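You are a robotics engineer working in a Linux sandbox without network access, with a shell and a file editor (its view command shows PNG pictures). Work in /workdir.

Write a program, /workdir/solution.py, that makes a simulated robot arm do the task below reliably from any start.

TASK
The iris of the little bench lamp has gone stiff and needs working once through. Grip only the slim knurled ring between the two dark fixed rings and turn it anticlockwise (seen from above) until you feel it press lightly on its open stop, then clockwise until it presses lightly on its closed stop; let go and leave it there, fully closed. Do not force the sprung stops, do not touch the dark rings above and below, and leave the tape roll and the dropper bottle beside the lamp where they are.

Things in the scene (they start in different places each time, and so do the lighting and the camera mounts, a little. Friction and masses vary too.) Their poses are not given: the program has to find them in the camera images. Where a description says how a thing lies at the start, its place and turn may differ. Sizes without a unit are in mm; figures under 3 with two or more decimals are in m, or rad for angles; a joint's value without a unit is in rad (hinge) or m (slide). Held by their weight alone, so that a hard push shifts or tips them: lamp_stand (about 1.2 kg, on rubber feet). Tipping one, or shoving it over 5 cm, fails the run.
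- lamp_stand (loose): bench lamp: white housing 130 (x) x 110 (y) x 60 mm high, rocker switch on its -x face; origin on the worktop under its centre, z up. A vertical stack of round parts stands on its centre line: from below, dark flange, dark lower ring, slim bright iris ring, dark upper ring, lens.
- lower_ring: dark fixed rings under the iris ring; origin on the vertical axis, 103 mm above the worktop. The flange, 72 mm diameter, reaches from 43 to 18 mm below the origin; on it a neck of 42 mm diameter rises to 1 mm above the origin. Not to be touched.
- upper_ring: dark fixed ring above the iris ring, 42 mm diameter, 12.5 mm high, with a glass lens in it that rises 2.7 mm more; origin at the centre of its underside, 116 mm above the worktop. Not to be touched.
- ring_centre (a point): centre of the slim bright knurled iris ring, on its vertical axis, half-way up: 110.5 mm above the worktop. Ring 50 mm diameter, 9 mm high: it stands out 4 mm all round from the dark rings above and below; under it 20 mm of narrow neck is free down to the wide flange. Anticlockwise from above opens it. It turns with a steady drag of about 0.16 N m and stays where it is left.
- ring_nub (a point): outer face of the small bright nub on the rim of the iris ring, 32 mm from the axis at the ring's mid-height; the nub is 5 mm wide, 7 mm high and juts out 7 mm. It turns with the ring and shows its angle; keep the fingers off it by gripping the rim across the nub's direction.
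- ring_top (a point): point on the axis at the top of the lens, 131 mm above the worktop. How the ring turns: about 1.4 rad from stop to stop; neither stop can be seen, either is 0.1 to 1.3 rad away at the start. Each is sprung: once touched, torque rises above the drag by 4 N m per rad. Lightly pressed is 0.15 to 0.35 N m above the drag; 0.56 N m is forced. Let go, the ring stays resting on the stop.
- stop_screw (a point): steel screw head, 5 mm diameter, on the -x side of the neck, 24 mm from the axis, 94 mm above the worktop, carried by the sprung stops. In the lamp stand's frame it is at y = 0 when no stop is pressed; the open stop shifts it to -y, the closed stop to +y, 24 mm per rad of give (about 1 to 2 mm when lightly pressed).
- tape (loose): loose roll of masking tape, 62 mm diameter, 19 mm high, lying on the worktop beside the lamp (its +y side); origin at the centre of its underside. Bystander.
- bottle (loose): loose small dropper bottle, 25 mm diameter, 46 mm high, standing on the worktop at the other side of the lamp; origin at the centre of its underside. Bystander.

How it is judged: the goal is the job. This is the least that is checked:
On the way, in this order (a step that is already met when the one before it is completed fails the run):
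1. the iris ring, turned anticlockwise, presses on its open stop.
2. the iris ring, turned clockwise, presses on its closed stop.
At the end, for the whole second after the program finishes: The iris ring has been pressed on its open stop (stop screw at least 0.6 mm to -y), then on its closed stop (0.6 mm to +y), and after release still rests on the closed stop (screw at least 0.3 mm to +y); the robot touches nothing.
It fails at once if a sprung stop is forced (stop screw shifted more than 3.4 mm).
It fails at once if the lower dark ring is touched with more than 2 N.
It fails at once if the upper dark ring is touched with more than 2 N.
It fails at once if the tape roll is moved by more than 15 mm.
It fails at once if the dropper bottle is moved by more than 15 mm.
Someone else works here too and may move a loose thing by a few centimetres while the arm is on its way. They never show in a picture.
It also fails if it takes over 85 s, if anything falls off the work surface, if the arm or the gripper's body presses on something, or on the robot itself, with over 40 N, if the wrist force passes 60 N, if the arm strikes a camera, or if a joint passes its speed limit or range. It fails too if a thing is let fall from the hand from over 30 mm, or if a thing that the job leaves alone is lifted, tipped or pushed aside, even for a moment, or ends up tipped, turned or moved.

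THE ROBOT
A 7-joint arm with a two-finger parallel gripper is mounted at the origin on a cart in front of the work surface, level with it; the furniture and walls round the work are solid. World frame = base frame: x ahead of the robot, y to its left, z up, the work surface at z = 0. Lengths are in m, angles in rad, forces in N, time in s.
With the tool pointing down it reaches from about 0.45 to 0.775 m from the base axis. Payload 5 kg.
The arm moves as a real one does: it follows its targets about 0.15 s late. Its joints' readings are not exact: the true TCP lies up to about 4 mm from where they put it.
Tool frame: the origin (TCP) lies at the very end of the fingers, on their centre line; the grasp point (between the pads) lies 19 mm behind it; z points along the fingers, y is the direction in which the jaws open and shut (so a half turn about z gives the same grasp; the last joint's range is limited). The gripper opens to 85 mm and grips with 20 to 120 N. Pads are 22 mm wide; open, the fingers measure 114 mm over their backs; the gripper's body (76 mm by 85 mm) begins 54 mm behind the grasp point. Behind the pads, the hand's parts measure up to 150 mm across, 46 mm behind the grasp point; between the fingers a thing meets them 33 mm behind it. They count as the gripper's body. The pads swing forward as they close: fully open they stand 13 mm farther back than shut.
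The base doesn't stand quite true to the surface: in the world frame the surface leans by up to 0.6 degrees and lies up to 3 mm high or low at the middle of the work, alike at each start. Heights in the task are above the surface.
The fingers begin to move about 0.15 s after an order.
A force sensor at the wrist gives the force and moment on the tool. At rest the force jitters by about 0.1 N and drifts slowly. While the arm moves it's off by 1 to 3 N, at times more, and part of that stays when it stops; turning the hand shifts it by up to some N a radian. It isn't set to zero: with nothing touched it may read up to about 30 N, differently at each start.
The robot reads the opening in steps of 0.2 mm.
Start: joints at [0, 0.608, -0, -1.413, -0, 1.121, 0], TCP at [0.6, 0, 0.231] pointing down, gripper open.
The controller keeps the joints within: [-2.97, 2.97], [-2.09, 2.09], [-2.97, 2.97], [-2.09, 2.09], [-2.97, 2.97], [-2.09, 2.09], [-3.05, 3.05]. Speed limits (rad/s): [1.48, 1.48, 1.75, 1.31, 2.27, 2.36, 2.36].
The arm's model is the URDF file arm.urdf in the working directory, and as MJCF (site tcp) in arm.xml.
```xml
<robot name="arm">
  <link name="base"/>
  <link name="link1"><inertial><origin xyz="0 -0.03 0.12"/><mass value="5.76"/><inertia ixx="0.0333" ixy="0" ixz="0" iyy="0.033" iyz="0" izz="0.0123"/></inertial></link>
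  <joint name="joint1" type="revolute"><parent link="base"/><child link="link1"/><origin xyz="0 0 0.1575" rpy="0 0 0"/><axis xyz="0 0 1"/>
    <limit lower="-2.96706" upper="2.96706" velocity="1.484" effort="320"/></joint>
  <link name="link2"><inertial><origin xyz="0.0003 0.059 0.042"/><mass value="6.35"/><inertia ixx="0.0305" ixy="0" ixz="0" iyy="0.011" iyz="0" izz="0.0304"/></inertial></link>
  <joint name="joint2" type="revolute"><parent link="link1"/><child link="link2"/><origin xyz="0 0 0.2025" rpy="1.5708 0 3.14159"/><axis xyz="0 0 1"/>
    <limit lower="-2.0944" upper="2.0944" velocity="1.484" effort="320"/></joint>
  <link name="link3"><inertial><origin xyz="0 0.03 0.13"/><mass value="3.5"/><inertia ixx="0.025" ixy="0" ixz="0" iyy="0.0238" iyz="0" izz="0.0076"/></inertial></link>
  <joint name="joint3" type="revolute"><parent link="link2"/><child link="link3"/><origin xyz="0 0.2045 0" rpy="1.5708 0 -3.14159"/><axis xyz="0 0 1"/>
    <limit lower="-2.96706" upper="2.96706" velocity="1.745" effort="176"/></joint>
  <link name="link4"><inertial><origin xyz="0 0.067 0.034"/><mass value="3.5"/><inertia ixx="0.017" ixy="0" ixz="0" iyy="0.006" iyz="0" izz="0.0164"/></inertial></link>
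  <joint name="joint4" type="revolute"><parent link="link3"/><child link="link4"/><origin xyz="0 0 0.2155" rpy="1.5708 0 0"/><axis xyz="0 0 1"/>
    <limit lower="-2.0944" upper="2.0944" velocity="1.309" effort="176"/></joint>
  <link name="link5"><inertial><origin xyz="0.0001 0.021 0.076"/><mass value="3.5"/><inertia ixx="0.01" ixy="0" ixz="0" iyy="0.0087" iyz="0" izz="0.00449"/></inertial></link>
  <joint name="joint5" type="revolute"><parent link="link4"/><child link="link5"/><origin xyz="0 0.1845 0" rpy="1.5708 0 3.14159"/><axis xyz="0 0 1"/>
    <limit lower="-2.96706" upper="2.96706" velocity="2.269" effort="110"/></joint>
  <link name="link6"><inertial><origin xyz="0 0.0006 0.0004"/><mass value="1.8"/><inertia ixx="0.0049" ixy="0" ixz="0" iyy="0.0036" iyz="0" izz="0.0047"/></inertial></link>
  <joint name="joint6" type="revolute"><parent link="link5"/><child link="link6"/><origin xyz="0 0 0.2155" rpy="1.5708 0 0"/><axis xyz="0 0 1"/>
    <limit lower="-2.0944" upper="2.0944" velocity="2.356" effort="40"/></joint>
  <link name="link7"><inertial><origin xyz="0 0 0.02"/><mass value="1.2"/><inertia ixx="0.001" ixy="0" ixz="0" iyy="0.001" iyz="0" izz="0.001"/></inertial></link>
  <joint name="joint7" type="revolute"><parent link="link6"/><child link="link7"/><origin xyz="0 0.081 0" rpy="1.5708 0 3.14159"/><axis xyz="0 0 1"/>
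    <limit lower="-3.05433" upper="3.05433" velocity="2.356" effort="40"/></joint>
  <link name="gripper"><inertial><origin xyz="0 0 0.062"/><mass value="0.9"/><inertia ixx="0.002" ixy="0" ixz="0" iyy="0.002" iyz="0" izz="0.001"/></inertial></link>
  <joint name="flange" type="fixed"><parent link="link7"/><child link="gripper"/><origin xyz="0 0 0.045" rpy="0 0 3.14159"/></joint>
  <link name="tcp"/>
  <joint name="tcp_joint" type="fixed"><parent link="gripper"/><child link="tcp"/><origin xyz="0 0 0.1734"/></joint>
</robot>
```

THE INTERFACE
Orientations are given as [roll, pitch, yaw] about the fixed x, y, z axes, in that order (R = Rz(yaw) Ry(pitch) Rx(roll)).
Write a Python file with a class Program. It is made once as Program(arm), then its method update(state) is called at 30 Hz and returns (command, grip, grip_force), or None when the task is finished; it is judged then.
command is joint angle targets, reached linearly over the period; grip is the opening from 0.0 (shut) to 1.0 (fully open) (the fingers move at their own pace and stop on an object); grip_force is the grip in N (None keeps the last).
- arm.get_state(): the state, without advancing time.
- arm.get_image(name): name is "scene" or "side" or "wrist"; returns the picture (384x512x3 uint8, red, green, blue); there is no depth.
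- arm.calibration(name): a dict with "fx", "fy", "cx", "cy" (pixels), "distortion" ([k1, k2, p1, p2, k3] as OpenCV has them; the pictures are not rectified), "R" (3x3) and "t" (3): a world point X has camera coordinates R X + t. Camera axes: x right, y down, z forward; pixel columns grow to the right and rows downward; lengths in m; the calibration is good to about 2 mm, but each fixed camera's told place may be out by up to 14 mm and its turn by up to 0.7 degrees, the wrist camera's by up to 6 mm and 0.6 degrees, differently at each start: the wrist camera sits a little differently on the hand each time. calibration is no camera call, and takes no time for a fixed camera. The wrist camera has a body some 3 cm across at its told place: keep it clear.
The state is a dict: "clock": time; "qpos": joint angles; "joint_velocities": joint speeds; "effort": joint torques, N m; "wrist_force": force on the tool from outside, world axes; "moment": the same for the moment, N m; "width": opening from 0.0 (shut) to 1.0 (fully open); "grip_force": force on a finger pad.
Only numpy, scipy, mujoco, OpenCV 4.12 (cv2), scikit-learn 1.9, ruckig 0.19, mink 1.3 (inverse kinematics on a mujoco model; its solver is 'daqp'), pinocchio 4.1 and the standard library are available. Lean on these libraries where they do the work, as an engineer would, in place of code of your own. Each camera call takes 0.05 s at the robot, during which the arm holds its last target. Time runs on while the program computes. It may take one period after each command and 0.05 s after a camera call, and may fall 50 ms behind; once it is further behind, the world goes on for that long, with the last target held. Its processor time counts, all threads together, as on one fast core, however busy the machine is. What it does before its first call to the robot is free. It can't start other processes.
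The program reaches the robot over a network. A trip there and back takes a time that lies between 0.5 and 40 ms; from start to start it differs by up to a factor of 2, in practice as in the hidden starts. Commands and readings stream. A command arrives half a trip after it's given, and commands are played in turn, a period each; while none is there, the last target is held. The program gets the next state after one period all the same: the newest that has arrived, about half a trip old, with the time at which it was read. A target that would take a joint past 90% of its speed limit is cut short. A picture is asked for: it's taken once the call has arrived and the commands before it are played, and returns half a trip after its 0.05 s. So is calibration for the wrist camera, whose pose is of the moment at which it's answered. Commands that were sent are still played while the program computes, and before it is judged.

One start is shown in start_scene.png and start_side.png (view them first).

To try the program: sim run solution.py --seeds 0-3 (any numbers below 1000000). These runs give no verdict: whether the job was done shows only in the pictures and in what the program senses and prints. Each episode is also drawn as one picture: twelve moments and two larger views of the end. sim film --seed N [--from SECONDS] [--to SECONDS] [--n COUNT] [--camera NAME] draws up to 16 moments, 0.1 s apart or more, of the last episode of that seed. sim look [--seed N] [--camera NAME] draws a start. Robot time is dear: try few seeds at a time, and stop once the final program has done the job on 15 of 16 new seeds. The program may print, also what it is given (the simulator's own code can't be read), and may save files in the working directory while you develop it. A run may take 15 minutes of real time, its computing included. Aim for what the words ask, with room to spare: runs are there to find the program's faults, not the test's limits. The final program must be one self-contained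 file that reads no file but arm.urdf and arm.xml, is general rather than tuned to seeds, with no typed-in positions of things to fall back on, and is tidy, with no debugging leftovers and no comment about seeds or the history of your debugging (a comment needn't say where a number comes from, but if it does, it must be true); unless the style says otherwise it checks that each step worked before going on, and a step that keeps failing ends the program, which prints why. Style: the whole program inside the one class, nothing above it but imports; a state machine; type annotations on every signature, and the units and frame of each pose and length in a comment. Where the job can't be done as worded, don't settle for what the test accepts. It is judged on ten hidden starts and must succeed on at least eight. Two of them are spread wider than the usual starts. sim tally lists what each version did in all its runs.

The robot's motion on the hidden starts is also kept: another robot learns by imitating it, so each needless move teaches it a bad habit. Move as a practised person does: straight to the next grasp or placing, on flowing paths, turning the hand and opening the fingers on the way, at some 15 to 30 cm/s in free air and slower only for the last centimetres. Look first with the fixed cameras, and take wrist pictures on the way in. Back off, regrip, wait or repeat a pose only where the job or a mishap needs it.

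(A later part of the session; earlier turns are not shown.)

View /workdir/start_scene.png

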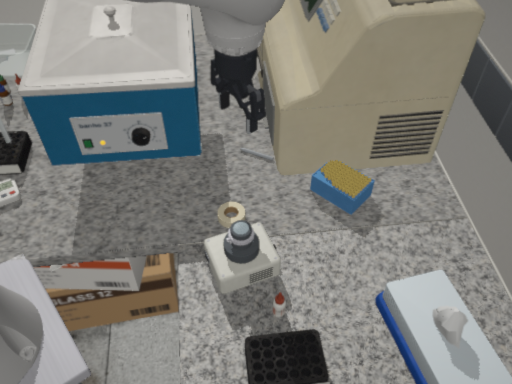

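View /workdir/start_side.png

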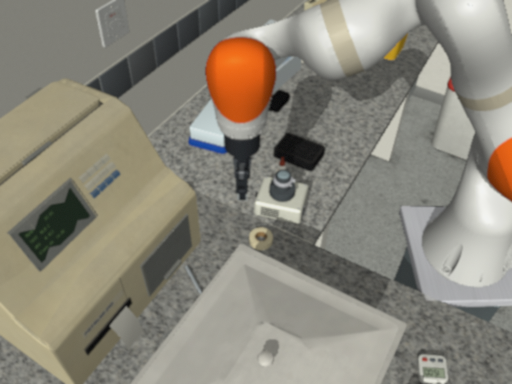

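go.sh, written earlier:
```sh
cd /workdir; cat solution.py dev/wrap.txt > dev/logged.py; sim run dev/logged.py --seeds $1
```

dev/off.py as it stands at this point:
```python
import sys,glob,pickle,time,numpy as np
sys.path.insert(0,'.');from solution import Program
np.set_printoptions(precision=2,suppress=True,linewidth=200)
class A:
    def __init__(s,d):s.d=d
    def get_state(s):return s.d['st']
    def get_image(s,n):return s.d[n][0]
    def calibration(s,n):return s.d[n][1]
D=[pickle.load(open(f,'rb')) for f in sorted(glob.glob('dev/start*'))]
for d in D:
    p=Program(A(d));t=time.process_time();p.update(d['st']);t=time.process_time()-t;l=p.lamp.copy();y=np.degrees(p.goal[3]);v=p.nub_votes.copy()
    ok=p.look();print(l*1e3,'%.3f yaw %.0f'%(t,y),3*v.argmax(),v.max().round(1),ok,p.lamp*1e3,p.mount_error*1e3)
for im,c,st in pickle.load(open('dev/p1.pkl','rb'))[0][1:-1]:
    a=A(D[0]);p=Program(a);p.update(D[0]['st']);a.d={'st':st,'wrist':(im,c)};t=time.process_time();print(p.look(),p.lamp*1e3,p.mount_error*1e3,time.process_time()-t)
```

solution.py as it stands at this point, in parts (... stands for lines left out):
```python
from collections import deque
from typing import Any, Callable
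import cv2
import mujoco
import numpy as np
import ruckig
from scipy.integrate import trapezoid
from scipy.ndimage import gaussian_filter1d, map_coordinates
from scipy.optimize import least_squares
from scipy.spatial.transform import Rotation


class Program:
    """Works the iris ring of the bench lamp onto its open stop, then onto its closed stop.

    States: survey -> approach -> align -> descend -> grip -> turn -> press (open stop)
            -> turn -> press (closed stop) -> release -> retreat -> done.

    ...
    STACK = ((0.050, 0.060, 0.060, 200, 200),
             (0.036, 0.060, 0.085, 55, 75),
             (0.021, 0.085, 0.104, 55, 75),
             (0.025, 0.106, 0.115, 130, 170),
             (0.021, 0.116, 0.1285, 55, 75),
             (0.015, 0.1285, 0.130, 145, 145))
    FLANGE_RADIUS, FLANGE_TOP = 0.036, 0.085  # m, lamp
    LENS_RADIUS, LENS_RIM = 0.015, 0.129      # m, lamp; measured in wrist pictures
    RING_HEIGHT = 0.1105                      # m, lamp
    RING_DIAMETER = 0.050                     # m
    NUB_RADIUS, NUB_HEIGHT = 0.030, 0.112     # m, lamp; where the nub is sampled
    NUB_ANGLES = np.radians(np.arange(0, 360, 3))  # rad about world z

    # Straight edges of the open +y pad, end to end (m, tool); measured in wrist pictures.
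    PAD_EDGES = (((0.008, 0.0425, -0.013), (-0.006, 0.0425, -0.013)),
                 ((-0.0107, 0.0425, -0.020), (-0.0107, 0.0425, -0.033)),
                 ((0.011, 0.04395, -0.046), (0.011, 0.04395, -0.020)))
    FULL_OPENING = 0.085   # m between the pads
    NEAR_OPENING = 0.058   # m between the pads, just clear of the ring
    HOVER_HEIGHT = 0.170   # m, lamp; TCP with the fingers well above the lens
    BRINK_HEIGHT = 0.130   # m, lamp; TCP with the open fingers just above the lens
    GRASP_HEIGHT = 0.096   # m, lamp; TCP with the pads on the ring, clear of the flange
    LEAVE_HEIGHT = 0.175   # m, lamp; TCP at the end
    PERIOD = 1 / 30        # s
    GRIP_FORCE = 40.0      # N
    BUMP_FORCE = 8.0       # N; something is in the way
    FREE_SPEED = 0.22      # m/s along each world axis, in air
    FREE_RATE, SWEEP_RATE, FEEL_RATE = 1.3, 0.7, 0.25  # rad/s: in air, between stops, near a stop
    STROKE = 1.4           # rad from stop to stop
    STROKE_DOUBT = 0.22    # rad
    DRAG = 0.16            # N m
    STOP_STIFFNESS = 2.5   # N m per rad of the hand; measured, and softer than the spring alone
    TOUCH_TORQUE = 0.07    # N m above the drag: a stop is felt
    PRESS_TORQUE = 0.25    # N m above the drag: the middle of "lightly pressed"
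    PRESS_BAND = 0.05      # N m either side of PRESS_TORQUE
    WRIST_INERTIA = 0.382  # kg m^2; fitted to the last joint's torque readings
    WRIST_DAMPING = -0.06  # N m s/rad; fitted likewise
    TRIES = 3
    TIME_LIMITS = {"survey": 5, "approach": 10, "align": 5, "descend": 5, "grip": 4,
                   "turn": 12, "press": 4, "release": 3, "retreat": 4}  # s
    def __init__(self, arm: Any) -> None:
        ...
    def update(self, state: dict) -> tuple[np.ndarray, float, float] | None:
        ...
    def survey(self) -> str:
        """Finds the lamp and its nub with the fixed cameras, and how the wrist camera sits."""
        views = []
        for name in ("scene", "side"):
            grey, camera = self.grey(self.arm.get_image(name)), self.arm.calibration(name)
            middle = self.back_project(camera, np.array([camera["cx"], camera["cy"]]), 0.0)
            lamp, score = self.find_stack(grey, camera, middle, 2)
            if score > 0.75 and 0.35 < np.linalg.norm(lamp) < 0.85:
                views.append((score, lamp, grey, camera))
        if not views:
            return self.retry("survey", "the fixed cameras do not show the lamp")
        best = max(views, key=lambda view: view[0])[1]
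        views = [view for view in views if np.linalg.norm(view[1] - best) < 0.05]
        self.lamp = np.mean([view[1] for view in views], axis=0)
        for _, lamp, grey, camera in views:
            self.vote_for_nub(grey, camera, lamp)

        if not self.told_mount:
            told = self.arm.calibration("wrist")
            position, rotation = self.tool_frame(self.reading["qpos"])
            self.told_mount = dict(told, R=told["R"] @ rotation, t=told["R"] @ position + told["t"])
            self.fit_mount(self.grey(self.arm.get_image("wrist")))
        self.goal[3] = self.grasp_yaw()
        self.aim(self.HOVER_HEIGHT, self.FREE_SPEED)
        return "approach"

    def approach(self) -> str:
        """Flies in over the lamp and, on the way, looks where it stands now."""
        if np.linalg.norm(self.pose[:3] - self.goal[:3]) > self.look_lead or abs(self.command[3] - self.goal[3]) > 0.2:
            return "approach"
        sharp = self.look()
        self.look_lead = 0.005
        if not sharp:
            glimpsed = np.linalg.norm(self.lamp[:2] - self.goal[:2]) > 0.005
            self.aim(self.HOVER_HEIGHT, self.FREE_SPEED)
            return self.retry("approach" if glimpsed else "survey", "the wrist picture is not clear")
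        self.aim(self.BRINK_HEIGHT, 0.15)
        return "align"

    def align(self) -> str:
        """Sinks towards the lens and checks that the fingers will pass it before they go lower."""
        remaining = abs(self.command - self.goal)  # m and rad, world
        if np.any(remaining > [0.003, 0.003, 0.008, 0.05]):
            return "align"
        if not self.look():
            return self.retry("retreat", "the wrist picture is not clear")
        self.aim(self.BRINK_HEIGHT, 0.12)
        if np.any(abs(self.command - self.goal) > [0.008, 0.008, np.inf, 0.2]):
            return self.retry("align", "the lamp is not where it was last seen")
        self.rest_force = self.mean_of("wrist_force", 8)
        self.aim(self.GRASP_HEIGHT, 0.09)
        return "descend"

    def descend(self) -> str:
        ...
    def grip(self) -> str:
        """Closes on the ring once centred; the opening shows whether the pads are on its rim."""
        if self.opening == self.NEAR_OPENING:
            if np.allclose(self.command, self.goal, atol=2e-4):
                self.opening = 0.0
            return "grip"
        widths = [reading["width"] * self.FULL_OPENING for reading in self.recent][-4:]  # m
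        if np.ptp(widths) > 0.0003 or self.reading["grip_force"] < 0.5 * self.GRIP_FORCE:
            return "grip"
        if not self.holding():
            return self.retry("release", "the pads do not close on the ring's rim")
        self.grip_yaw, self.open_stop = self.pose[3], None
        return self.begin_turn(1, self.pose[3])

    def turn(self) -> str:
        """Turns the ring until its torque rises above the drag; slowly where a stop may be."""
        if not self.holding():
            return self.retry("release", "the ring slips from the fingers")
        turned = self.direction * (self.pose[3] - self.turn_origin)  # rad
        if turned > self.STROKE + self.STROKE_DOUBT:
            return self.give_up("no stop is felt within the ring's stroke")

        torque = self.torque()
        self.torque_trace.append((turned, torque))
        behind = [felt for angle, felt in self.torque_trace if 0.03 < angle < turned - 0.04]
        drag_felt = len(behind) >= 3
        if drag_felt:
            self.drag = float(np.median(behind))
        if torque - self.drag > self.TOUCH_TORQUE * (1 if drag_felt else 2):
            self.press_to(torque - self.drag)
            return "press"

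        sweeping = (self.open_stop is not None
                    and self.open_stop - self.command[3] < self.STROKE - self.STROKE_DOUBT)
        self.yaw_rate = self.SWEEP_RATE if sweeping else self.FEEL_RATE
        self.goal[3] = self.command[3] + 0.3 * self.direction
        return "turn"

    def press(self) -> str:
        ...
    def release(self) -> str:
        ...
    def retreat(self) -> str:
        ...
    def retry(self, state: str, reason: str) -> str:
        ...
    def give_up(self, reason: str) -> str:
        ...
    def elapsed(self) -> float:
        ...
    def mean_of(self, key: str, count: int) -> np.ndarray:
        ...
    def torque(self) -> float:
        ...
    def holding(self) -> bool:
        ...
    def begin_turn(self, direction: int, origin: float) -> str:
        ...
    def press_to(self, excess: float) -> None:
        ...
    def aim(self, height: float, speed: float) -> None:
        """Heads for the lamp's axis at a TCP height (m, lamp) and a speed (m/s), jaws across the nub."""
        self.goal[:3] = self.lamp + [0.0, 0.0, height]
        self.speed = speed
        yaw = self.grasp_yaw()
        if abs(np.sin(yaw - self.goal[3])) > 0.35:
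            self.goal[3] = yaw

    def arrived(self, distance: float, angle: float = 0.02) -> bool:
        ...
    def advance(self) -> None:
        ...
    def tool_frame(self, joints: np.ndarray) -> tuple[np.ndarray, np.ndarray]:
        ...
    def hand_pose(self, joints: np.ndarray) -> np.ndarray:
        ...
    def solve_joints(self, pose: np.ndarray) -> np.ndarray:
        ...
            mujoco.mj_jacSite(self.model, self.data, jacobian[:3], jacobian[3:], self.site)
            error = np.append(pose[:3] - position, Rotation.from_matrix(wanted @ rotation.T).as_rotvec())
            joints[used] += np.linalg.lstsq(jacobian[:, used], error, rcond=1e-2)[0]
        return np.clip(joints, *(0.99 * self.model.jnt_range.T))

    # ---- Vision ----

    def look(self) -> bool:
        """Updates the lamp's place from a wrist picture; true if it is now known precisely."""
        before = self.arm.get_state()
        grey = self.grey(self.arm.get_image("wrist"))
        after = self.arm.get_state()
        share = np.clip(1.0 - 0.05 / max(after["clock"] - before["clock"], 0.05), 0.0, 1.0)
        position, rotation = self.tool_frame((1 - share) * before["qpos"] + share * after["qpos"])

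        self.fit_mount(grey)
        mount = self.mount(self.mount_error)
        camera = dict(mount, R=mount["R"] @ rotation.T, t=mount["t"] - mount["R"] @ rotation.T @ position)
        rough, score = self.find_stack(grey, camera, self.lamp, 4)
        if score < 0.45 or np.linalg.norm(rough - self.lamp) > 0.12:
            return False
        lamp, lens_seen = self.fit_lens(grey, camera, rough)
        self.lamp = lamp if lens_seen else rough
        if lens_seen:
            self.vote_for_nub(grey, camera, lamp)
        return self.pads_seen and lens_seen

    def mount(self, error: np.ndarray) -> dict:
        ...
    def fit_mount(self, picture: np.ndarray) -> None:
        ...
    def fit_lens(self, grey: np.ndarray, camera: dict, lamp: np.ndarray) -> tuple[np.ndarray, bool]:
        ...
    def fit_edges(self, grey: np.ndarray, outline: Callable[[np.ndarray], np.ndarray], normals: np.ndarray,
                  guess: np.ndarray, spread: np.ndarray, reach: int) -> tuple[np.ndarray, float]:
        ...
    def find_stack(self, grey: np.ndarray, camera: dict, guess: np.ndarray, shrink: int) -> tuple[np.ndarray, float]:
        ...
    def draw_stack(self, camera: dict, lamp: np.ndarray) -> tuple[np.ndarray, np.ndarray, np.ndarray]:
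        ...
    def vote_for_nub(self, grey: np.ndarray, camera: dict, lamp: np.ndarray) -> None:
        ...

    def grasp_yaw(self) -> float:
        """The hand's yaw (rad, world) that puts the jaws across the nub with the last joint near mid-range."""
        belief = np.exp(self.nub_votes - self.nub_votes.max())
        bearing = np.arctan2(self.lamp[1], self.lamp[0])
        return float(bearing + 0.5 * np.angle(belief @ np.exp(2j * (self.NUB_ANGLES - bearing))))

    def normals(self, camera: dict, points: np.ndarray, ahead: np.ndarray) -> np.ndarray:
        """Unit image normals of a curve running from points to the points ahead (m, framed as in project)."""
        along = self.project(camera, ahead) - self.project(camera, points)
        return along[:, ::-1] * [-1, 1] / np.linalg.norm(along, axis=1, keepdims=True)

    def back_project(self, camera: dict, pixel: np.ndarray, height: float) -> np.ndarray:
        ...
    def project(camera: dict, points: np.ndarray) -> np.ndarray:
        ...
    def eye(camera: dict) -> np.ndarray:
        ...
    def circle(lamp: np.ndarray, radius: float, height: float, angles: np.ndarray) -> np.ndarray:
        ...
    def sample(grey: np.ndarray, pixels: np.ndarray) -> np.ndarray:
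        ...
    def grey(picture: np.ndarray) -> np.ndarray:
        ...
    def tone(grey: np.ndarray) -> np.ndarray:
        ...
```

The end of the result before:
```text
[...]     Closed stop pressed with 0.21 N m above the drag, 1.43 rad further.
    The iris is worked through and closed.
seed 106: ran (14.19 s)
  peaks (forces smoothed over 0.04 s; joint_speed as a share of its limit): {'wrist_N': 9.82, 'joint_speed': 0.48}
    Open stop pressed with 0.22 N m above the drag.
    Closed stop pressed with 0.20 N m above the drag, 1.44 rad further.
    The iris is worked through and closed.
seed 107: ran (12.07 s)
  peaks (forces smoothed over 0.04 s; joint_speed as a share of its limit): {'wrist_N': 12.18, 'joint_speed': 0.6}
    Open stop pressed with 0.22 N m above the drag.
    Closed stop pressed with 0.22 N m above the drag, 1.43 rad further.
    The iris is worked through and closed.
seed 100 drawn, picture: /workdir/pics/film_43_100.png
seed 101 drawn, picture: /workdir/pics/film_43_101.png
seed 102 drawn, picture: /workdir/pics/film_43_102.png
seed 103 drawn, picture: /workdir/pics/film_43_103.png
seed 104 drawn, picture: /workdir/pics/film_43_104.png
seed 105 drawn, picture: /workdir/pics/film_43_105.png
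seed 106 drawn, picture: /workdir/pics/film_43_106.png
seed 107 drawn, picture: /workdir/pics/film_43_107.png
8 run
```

```bash
cd /workdir; sim film --seed 105 --from 0 --to 3.75 --n 16 --camera wrist; sim film --seed 100 --from 0 --to 2.25 --n 16 --camera scene; bash dev/go.sh 100,105 | grep -v -e drawn -e printed -e RETRY; ls -t pics/part*
```

```text
picture: /workdir/pics/part_1_105.png
picture: /workdir/pics/part_2_100.png
seed 100: ran (13.3 s)
  peaks (forces smoothed over 0.04 s; joint_speed as a share of its limit): {'wrist_N': 9.49, 'joint_speed': 0.43}
    id 216414450
    survey t0.00 [599.35 -99.73   0.  ] [0.9  0.69 1.  ] nub 153 2.1 yaw -34 cpu 0.081
    look False t0.89 [ 588.03 -102.46    0.  ] [1.   0.82 0.76] nub 153 2.1 yaw -34 cpu 0.029
    Trying again: the wrist picture is not clear.
    look True t1.33 [ 588.49 -101.48   -0.76] [1.   0.85 1.  ] nub 153 2.1 yaw -58 cpu 0.030
    look True t1.95 [ 588.73 -101.19   -1.92] [1.   0.82 1.  ] nub 153 2.1 yaw -59 cpu 0.033
    look True t2.73 [ 588.49 -101.36   -1.75] [1.   0.84 1.  ] nub 153 2.1 yaw -59 cpu 0.033
    Open stop pressed with 0.24 N m above the drag.
    Closed stop pressed with 0.26 N m above the drag, 1.43 rad further.
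    The iris is worked through and closed.
seed 105: ran (14.63 s)
  peaks (forces smoothed over 0.04 s; joint_speed as a share of its limit): {'wrist_N': 10.14, 'joint_speed': 0.55}
    id 216414810
    survey t0.00 [568.63 -62.59   0.  ] [0.92 0.89 0.99] nub 177 1.3 yaw -16 cpu 0.077
    look True t0.72 [575.22 -59.98   0.33] [0.98 0.85 1.  ] nub 111 2.3 yaw -41 cpu 0.031
    look True t1.36 [574.91 -60.06  -1.03] [0.96 0.8  1.  ] nub 6 4.3 yaw 0 cpu 0.035
    Trying again: the lamp is not where it was last seen.
    look True t2.30 [574.81 -60.02  -1.03] [0.98 0.83 1.  ] nub 27 4.8 yaw 24 cpu 0.025
    Trying again: the lamp is not where it was last seen.
    look True t2.87 [574.83 -59.91  -0.96] [0.98 0.84 1.  ] nub 111 2.3 yaw -34 cpu 0.034
    Trying again: the lamp is not where it was last seen.
    look True t4.04 [574.76 -60.03  -1.05] [0.96 0.83 1.  ] nub 111 2.3 yaw -37 cpu 0.031
    look True t4.78 [574.49 -60.19  -1.56] [0.96 0.85 1.  ] nub 111 2.3 yaw -37 cpu 0.031
    Open stop pressed with 0.22 N m above the drag.
    Closed stop pressed with 0.21 N m above the drag, 1.43 rad further.
    The iris is worked through and closed.
2 run
pics/part_2_100.png
pics/part_1_105.png
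pics/part_0_1.png
```

```bash
cd /workdir; python -c "
import pickle,cv2,numpy as np
o=[]
for i in (216414450,216414810):
    P=pickle.load(open('dev/run_%d.pkl'%i,'rb'))[1]
    o.append(np.hstack([cv2.resize(p[1][110:340,180:410],None,fx=2,fy=2,interpolation=2) for p in P[3:7]]))
cv2.imwrite('dev/v.png',np.vstack(o)[...,::-1])"
```

View /workdir/dev/v.png

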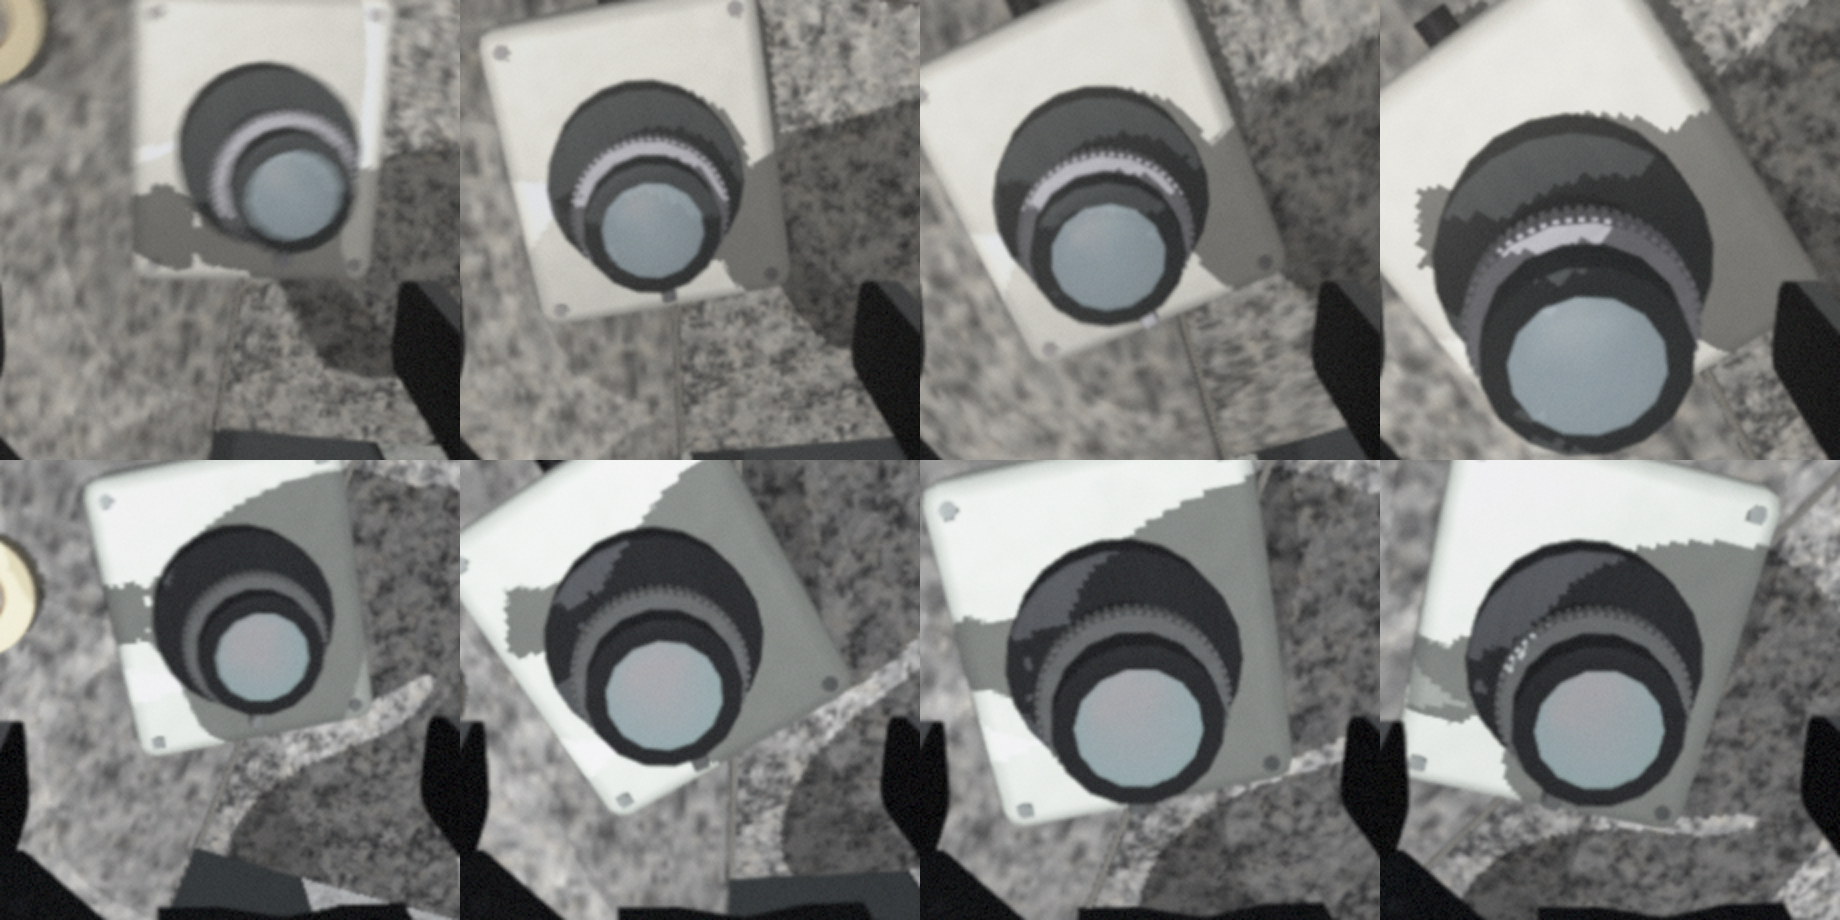

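```bash
cd /workdir; cat > dev/replay.py <<'E'
import sys,glob,pickle,numpy as np,cv2
sys.path.insert(0,'.');from solution import Program
np.set_printoptions(precision=2,suppress=True,linewidth=220)
class A:
    def __init__(s,L,P,cal):s.P=list(P);s.cal=cal;s.st=L[0]
    def get_state(s):return s.st
    def get_image(s,n):p=s.P.pop(0);s.st=p[3];return p[1]
    def calibration(s,n):return s.cal[n]
class Q(Program):
    def vote_for_nub(s,g,c,l):
        v=s.nub_votes.copy();super().vote_for_nub(g,c,l);s.V.append((g,c,l,s.nub_votes-v))
    def fit_edges(s,*a):
        r=super().fit_edges(*a)
        if len(r[0])==3:s.M.append(r[1])
        return r
seen=set();rows=[];ALL=[]
for f in sorted(glob.glob('dev/run_*')):
    L,P,cal,_=pickle.load(open(f,'rb'));k=round(L[0]['wrist_force'][0],3)
    if k in seen and '215319218' not in f and '2158' not in f:continue
    seen.add(k);P=list(P)
    if P[2][2]['clock']>.5:P.insert(2,P[2])
    P=[p for p in P if p[2]['width']>.99]
    a=A(L,P,cal);p=Q(a);p.V=[];p.M=[];p.survey();y=[p.goal[3]]
    while a.P:a.st=a.P[0][2];p.look();p.aim(.1,.1);y.append(p.goal[3])
    print(f[8:-4],'yaw',np.degrees(y).round(),np.array(p.M),' '.join('%s%d:%.1f'%('w' if c['fx']<400 else 's',3*v.argmax(),v.max()) for g,c,l,v in p.V if v.max()>0))
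    im=np.zeros((190,720,3),np.uint8)
    for i,(g,c,l,v) in enumerate(p.V[:4]):
        U=np.array([p.project(c,p.circle(l,r,.112,np.radians(np.arange(0,360,.5)))) for r in np.linspace(.035,.023,36)])
        im[i*42:i*42+36]=p.sample(g,U)[...,None];w=np.repeat(v,6);im[i*42+36:i*42+41,:,1]=np.clip(w*60,0,255);im[i*42+36:i*42+41,:,2]=np.clip(-w*60,0,255)
    im[170:176,:,0]=255*np.repeat(np.exp(p.nub_votes-p.nub_votes.max()),6);cv2.putText(im,f[8:-4],(0,187),0,.4,(255,255,255));rows.append(im)
while len(rows)%2:rows.append(im*0)
cv2.imwrite('dev/v.png',np.vstack([np.hstack(rows[i:i+2]) for i in range(0,len(rows),2)]))
E
OMP_NUM_THREADS=1 python dev/replay.py
```

View /workdir/dev/v.png

```text
215261833 yaw [35. 35. 35.] [1. 1.] s216:13.2
215319218 yaw [35. 35. 35.] [1. 1.] s216:13.2 w210:4.8 w213:13.6
215388236 yaw [-15. -15. -15.] [1. 1.] s165:12.3 s156:1.5
215388287 yaw [-16. -16. -16.] [1. 1.] 
215388311 yaw [6. 6. 6.] [1. 1.] s186:20.0
215388337 yaw [9. 9. 9.] [1. 1.] s189:16.4
215408689 yaw [12. 12. 12.] [1. 1.] s192:17.8
215409194 yaw [-16. -16. -16.] [1. 1.] s165:3.1 w21:0.5
215800186 yaw [9. 9. 9. 9.] [1. 1. 1.] s189:10.5 w48:10.3
215800187 yaw [6. 6. 6. 6.] [1. 1. 1.] s186:20.0
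215800188 yaw [-16. -16. -16. -16.] [1. 1. 1.] s168:2.9
215819840 yaw [-36. -36. -36. -36.] [0.97 1.   1.  ] s189:3.2 s138:5.4
215820914 yaw [-21. -21. -21. -21.] [1. 1. 1.] s159:12.5 s159:0.7
216192763 yaw [25. 25. 25. 25. 25.] [0.64 1.   1.   1.  ] s204:17.0 w123:1.7
216302156 yaw [-12. -12. -12. -12. -12. -12.] [1. 1. 1.] s168:7.3
216414450 yaw [-34. -34. -58. -58. -58.] [0.76 1.   1.   1.  ] s153:2.1 w333:3.3
216414810 yaw [-16. -41.   0.  24. -34. -34. -34.] [1. 1. 1. 1. 1. 1.] s177:1.3 w111:6.3 w6:8.3 w27:12.8 w36:2.5
```

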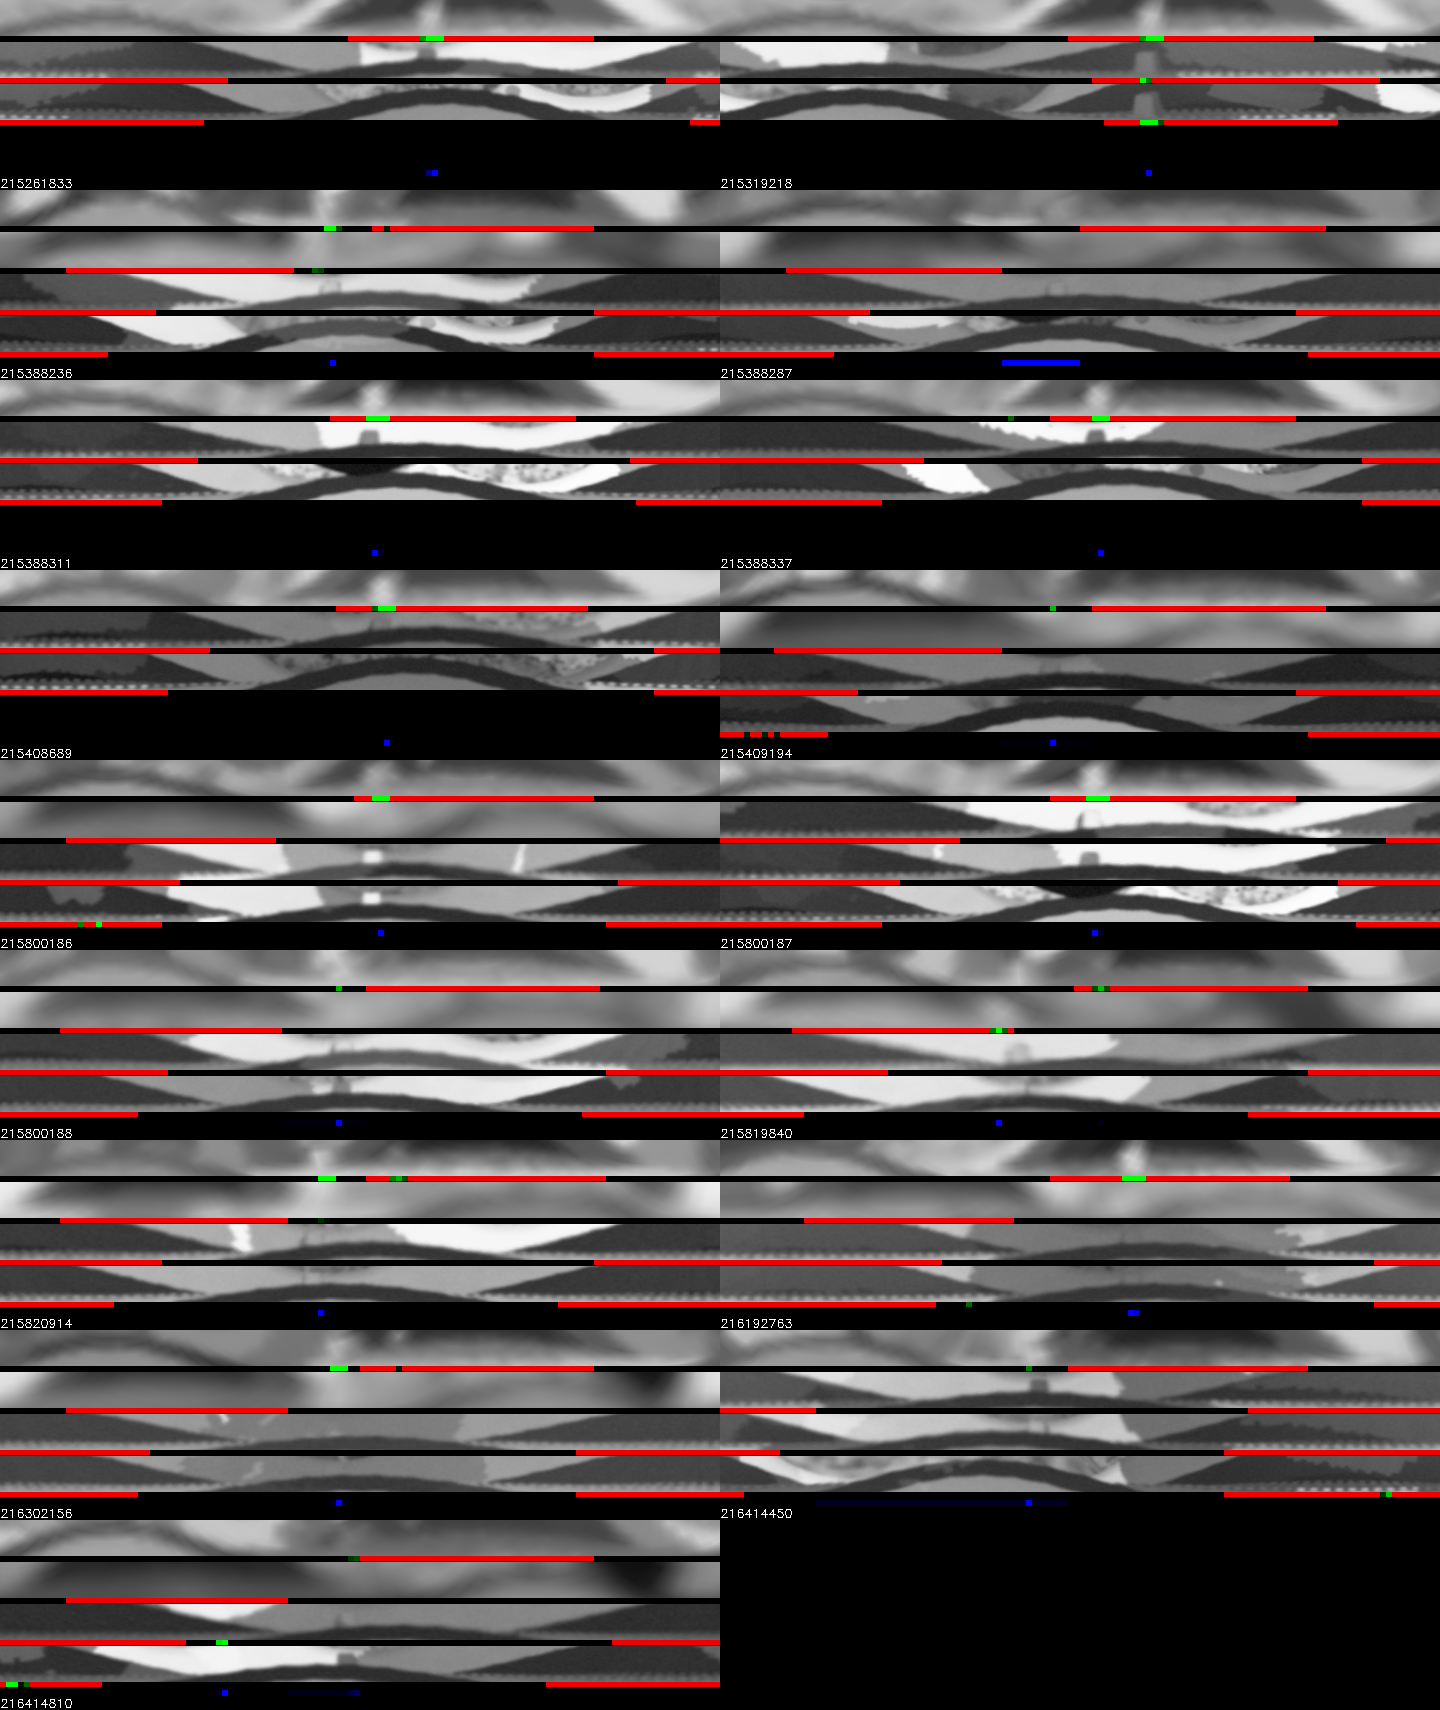

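```bash
cd /workdir; cat > dev/ed.py <<'E'
s=open('solution.py').read()
def R(a,b):
    global s
    assert s.count(a)==1,a
    s=s.replace(a,b)
def B(a,z,b):
    global s
    i=s.index(a);j=s.index(z,i);s=s[:i]+b+s[j:]
B("    def vote_for_nub(","    def normals(",'''    def vote_for_nub(self, grey: np.ndarray, camera: dict, lamp: np.ndarray, most: float) -> None:
        """Adds a picture's votes against, and at most so many for, each direction of the nub; lamp in m, world.

        Before the dark flange the nub shows as a ridge as bright as the ring; elsewhere it at least breaks
        up a plain background.
        """
        eye = self.eye(camera)
        blur = 1.5 * np.linalg.norm(eye - lamp) / camera["fx"]  # m
        points = np.array([self.circle(lamp, self.NUB_RADIUS, self.NUB_HEIGHT, self.NUB_ANGLES + offset)
                           for offset in np.linspace(-0.22, 0.22, 13)])  # m, world; arcs across the nub
        tones = self.tone(self.sample(grey, self.project(camera, points)))
        rim = self.circle(lamp, 0.96 * self.RING_DIAMETER / 2, self.NUB_HEIGHT, self.NUB_ANGLES)
        bright = tones[6] > self.tone(self.sample(grey, self.project(camera, rim))) - 0.2
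        ridge = tones[6] - np.maximum(tones[0], tones[-1]) - 0.12

        # How far (m) from the lamp's axis each line of sight crosses the flange's top and the lens's rim.
        at_flange, at_lens = (
            np.linalg.norm((eye - lamp + (points - eye) * (lamp[2] + height - eye[2])
                            / (lamp[2] + self.NUB_HEIGHT - eye[2]))[..., :2], axis=-1)
            for height in (self.FLANGE_TOP, self.LENS_RIM))
        seen = bright & (at_flange[6] < self.FLANGE_RADIUS)
        dark = (ridge < 0.0) & (at_flange.max(axis=0) < self.FLANGE_RADIUS - blur)
        plain = (np.ptp(tones[2:-2], axis=0) < 0.05) & (at_lens[6] > self.UPPER_RADIUS + 0.004) & (blur < 0.002)
        self.nub_votes += np.clip(30.0 * ridge, 0.0, most) * seen - 4.0 * dark - 2.0 * plain

    def nub_belief(self) -> np.ndarray:
        """The probability of each direction of the nub."""
        return softmax(self.nub_votes)

    def grasp_yaw(self) -> float:
        """The hand's yaw (rad, world) that puts the jaws across the nub with the last joint near mid-range."""
        bearing = np.arctan2(self.lamp[1], self.lamp[0])
        return float(bearing + 0.5 * np.angle(self.nub_belief() @ np.exp(2j * (self.NUB_ANGLES - bearing))))

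    def under_pads(self, yaw: float) -> np.ndarray:
        """Which directions of the nub come near a pad with the hand at a yaw (rad, world)."""
        return abs(np.cos(self.NUB_ANGLES - yaw)) < 0.6

''')
R("from scipy.spatial.transform import Rotation\n","from scipy.spatial.transform import Rotation\nfrom scipy.special import softmax\n")
R("    RING_HEIGHT =","    UPPER_RADIUS = 0.021                      # m, lamp\n    RING_HEIGHT =")
R("in views:\n            self.vote_for_nub(grey, camera, lamp)","in views:\n            self.vote_for_nub(grey, camera, lamp, most=7.0)")
R("if lens_seen:\n            self.vote_for_nub(grey, camera, lamp)","if lens_seen:\n            self.vote_for_nub(grey, camera, lamp, most=1.5)  # the hand casts nub-like flecks of light")
R("return self.pads_seen and lens_seen","return self.pads_seen and (lens_seen or (roughly and score > 0.7))")
R('''look(self) -> bool:
        """Updates the lamp's place from a wrist picture; true if it is now known precisely."""''','''look(self, roughly: bool = False) -> bool:
        """Updates the lamp's place from a wrist picture; true if it is now known as well as was asked."""''')
R("sharp = self.look()","found = self.look(roughly=True)");R("if not sharp:","if not found:")
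R("        if abs(np.sin(yaw - self.goal[3])) > 0.35:\n","        if belief @ self.under_pads(self.goal[3]) > belief @ self.under_pads(yaw) + 0.25:\n")
R("        yaw = self.grasp_yaw()\n","        yaw, belief = self.grasp_yaw(), self.nub_belief()\n")
R('''        if not self.holding():
            return self.retry("release", "the pads''','''        if not self.holding():
            if widths[-1] > self.RING_DIAMETER:  # a pad has met the nub
                self.nub_votes = 10.0 * self.under_pads(self.pose[3])
            return self.retry("release", "the pads''')
R('"the lamp is not where it was last seen"','"the lamp or its nub is not where it was last seen"')
open('solution.py','w').write(s)
E
python dev/ed.py; sed -i 's/def vote_for_nub(s,g,c,l)/def vote_for_nub(s,g,c,l,most)/; s/super().vote_for_nub(g,c,l)/super().vote_for_nub(g,c,l,most)/' dev/replay.py; OMP_NUM_THREADS=1 python dev/replay.py
mkdir -p dev/looks; time (for s in $(seq 500 547); do for c in scene side; do f=$(sim look --seed $s --camera $c | awk '{print $2}'); cp $f dev/looks/${s}_$c.png; done; done)
cat > dev/stills.py <<'E'
import sys,glob,pickle,numpy as np,cv2
sys.path.insert(0,'.');from solution import Program
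d=pickle.load(open(sorted(glob.glob('dev/start*'))[2],'rb'));o=[]
class A:
    def get_state(s):return d['st']
for s in range(500,548):
    p=Program(A());t=''
    for n in('side','scene'):
        im=cv2.imread('dev/looks/%d_%s.png'%(s,n));g=p.grey(im[...,::-1]);c=d[n][1]
        l,sc=p.find_stack(g,c,p.back_project(c,np.array([256.,192]),0),2);t+=' %.2f'%sc
        if sc>.75:p.vote_for_nub(g,c,l,7);p.lamp=l
    y=p.grasp_yaw();print(s,t,'yaw %.0f'%np.degrees(y),3*p.nub_votes.argmax(),'%.1f'%p.nub_votes.max(),end=' | ' if s%3 else '\n')
    u=p.project(c,l+[0,0,.1]);cr=cv2.resize(cv2.getRectSubPix(im,(50,50),tuple(u)),None,fx=4,fy=4,interpolation=2)
    cv2.circle(cr,np.int32((p.project(c,p.circle(l,.041,.112,np.array([y+np.pi])))[0]-u+25)*4),3,(0,0,255),-1);o.append(cr)
cv2.imwrite('dev/v2.png',np.vstack([np.hstack(o[i:i+8]) for i in range(0,48,8)]))
E
python dev/stills.py
```

View /workdir/dev/v2.png

```text
215261833 yaw [36. 36. 36.] [1. 1.] s213:7.0
215319218 yaw [36. 36. 36.] [1. 1.] s213:7.0 w210:1.5 w210:1.5
215388236 yaw [-16. -16. -16.] [1. 1.] s162:7.0 s156:1.5
215388287 yaw [-16. -16. -16.] [1. 1.] 
215388311 yaw [6. 6. 6.] [1. 1.] s183:7.0
215388337 yaw [9. 9. 9.] [1. 1.] s186:7.0
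215408689 yaw [12. 12. 12.] [1. 1.] s189:7.0
215409194 yaw [-16. -16. -16.] [1. 1.] s165:3.1
215800186 yaw [10. 10. 10. 10.] [1. 1. 1.] s189:7.0
215800187 yaw [6. 6. 6. 6.] [1. 1. 1.] s183:7.0
215800188 yaw [-16. -16. -16. -16.] [1. 1. 1.] s168:2.9
215819840 yaw [-36. -36. -36. -36.] [0.97 1.   1.  ] s189:3.2 s138:5.4
215820914 yaw [-20. -20. -20. -20.] [1. 1. 1.] s159:7.0 s159:0.7
216192763 yaw [27. 27. 27. 27. 27.] [0.64 1.   1.   1.  ] s204:7.0 w123:1.5
216302156 yaw [-12. -12. -12. -12. -12. -12.] [1. 1. 1.] s168:7.0
216414450 yaw [-34. -34. -34. -34. -34.] [0.76 1.   1.   1.  ] s153:2.1
216414810 yaw [-16. -16. -16. -16. -16. -16. -16.] [1. 1. 1. 1. 1. 1.] s177:1.3 w108:1.5 w3:1.5 w27:1.5
500  0.86 0.91 yaw 1 180 7.0 | 501  0.68 0.94 yaw 3 183 7.0
502  0.89 0.89 yaw -10 174 3.7 | 503  0.69 0.92 yaw -6 174 7.0 | 504  0.91 0.93 yaw 21 198 7.0
505  0.91 0.89 yaw 15 195 7.0 | 506  0.89 0.93 yaw -7 174 5.5 | 507  0.92 0.90 yaw 5 186 7.0
508  0.89 0.91 yaw -17 162 2.5 | 509  0.83 0.89 yaw 18 195 7.0 | 510  0.74 0.91 yaw 5 186 7.0
511  0.68 0.90 yaw 15 192 7.0 | 512  0.64 0.92 yaw 6 183 7.0 | 513  0.84 0.88 yaw 7 186 7.0
514  0.93 0.92 yaw -0 177 7.0 | 515  0.81 0.90 yaw 36 213 7.0 | 516  0.88 0.87 yaw -15 0 0.0
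517  0.64 0.90 yaw -22 159 5.2 | 518  0.69 0.90 yaw 24 201 7.0 | 519  0.82 0.85 yaw 9 186 7.0
520  0.77 0.91 yaw -17 162 3.7 | 521  0.92 0.90 yaw -18 162 3.8 | 522  0.89 0.88 yaw -17 0 0.0
523  0.87 0.89 yaw 11 189 7.0 | 524  0.70 0.90 yaw -13 165 7.0 | 525  0.91 0.88 yaw -17 0 0.0
526  0.70 0.88 yaw 34 213 7.0 | 527  0.90 0.89 yaw 5 165 7.0 | 528  0.87 0.93 yaw -12 168 6.4
529  0.90 0.87 yaw -18 162 4.2 | 530  0.67 0.94 yaw 21 198 7.0 | 531  0.89 0.91 yaw 37 216 7.0
532  0.90 0.91 yaw 16 192 7.0 | 533  0.61 0.84 yaw 8 186 7.0 | 534  0.90 0.90 yaw -15 162 1.0
535  0.91 0.92 yaw 7 186 7.0 | 536  0.89 0.90 yaw 11 153 7.0 | 537  0.75 0.93 yaw 16 195 7.0
538  0.91 0.89 yaw -11 192 1.7 | 539  0.80 0.91 yaw -14 165 7.0 | 540  0.92 0.93 yaw 45 222 7.0
541  0.65 0.92 yaw 12 189 7.0 | 542  0.86 0.93 yaw -20 159 7.0 | 543  0.87 0.90 yaw -18 162 9.3
544  0.77 0.89 yaw 10 192 6.2 | 545  0.91 0.90 yaw 3 195 4.2 | 546  0.64 0.93 yaw -6 171 7.0
547  0.77 0.88 yaw 9 189 7.0 | 

real	3m42.592s
user	0m3.842s
sys	0m1.082s
```

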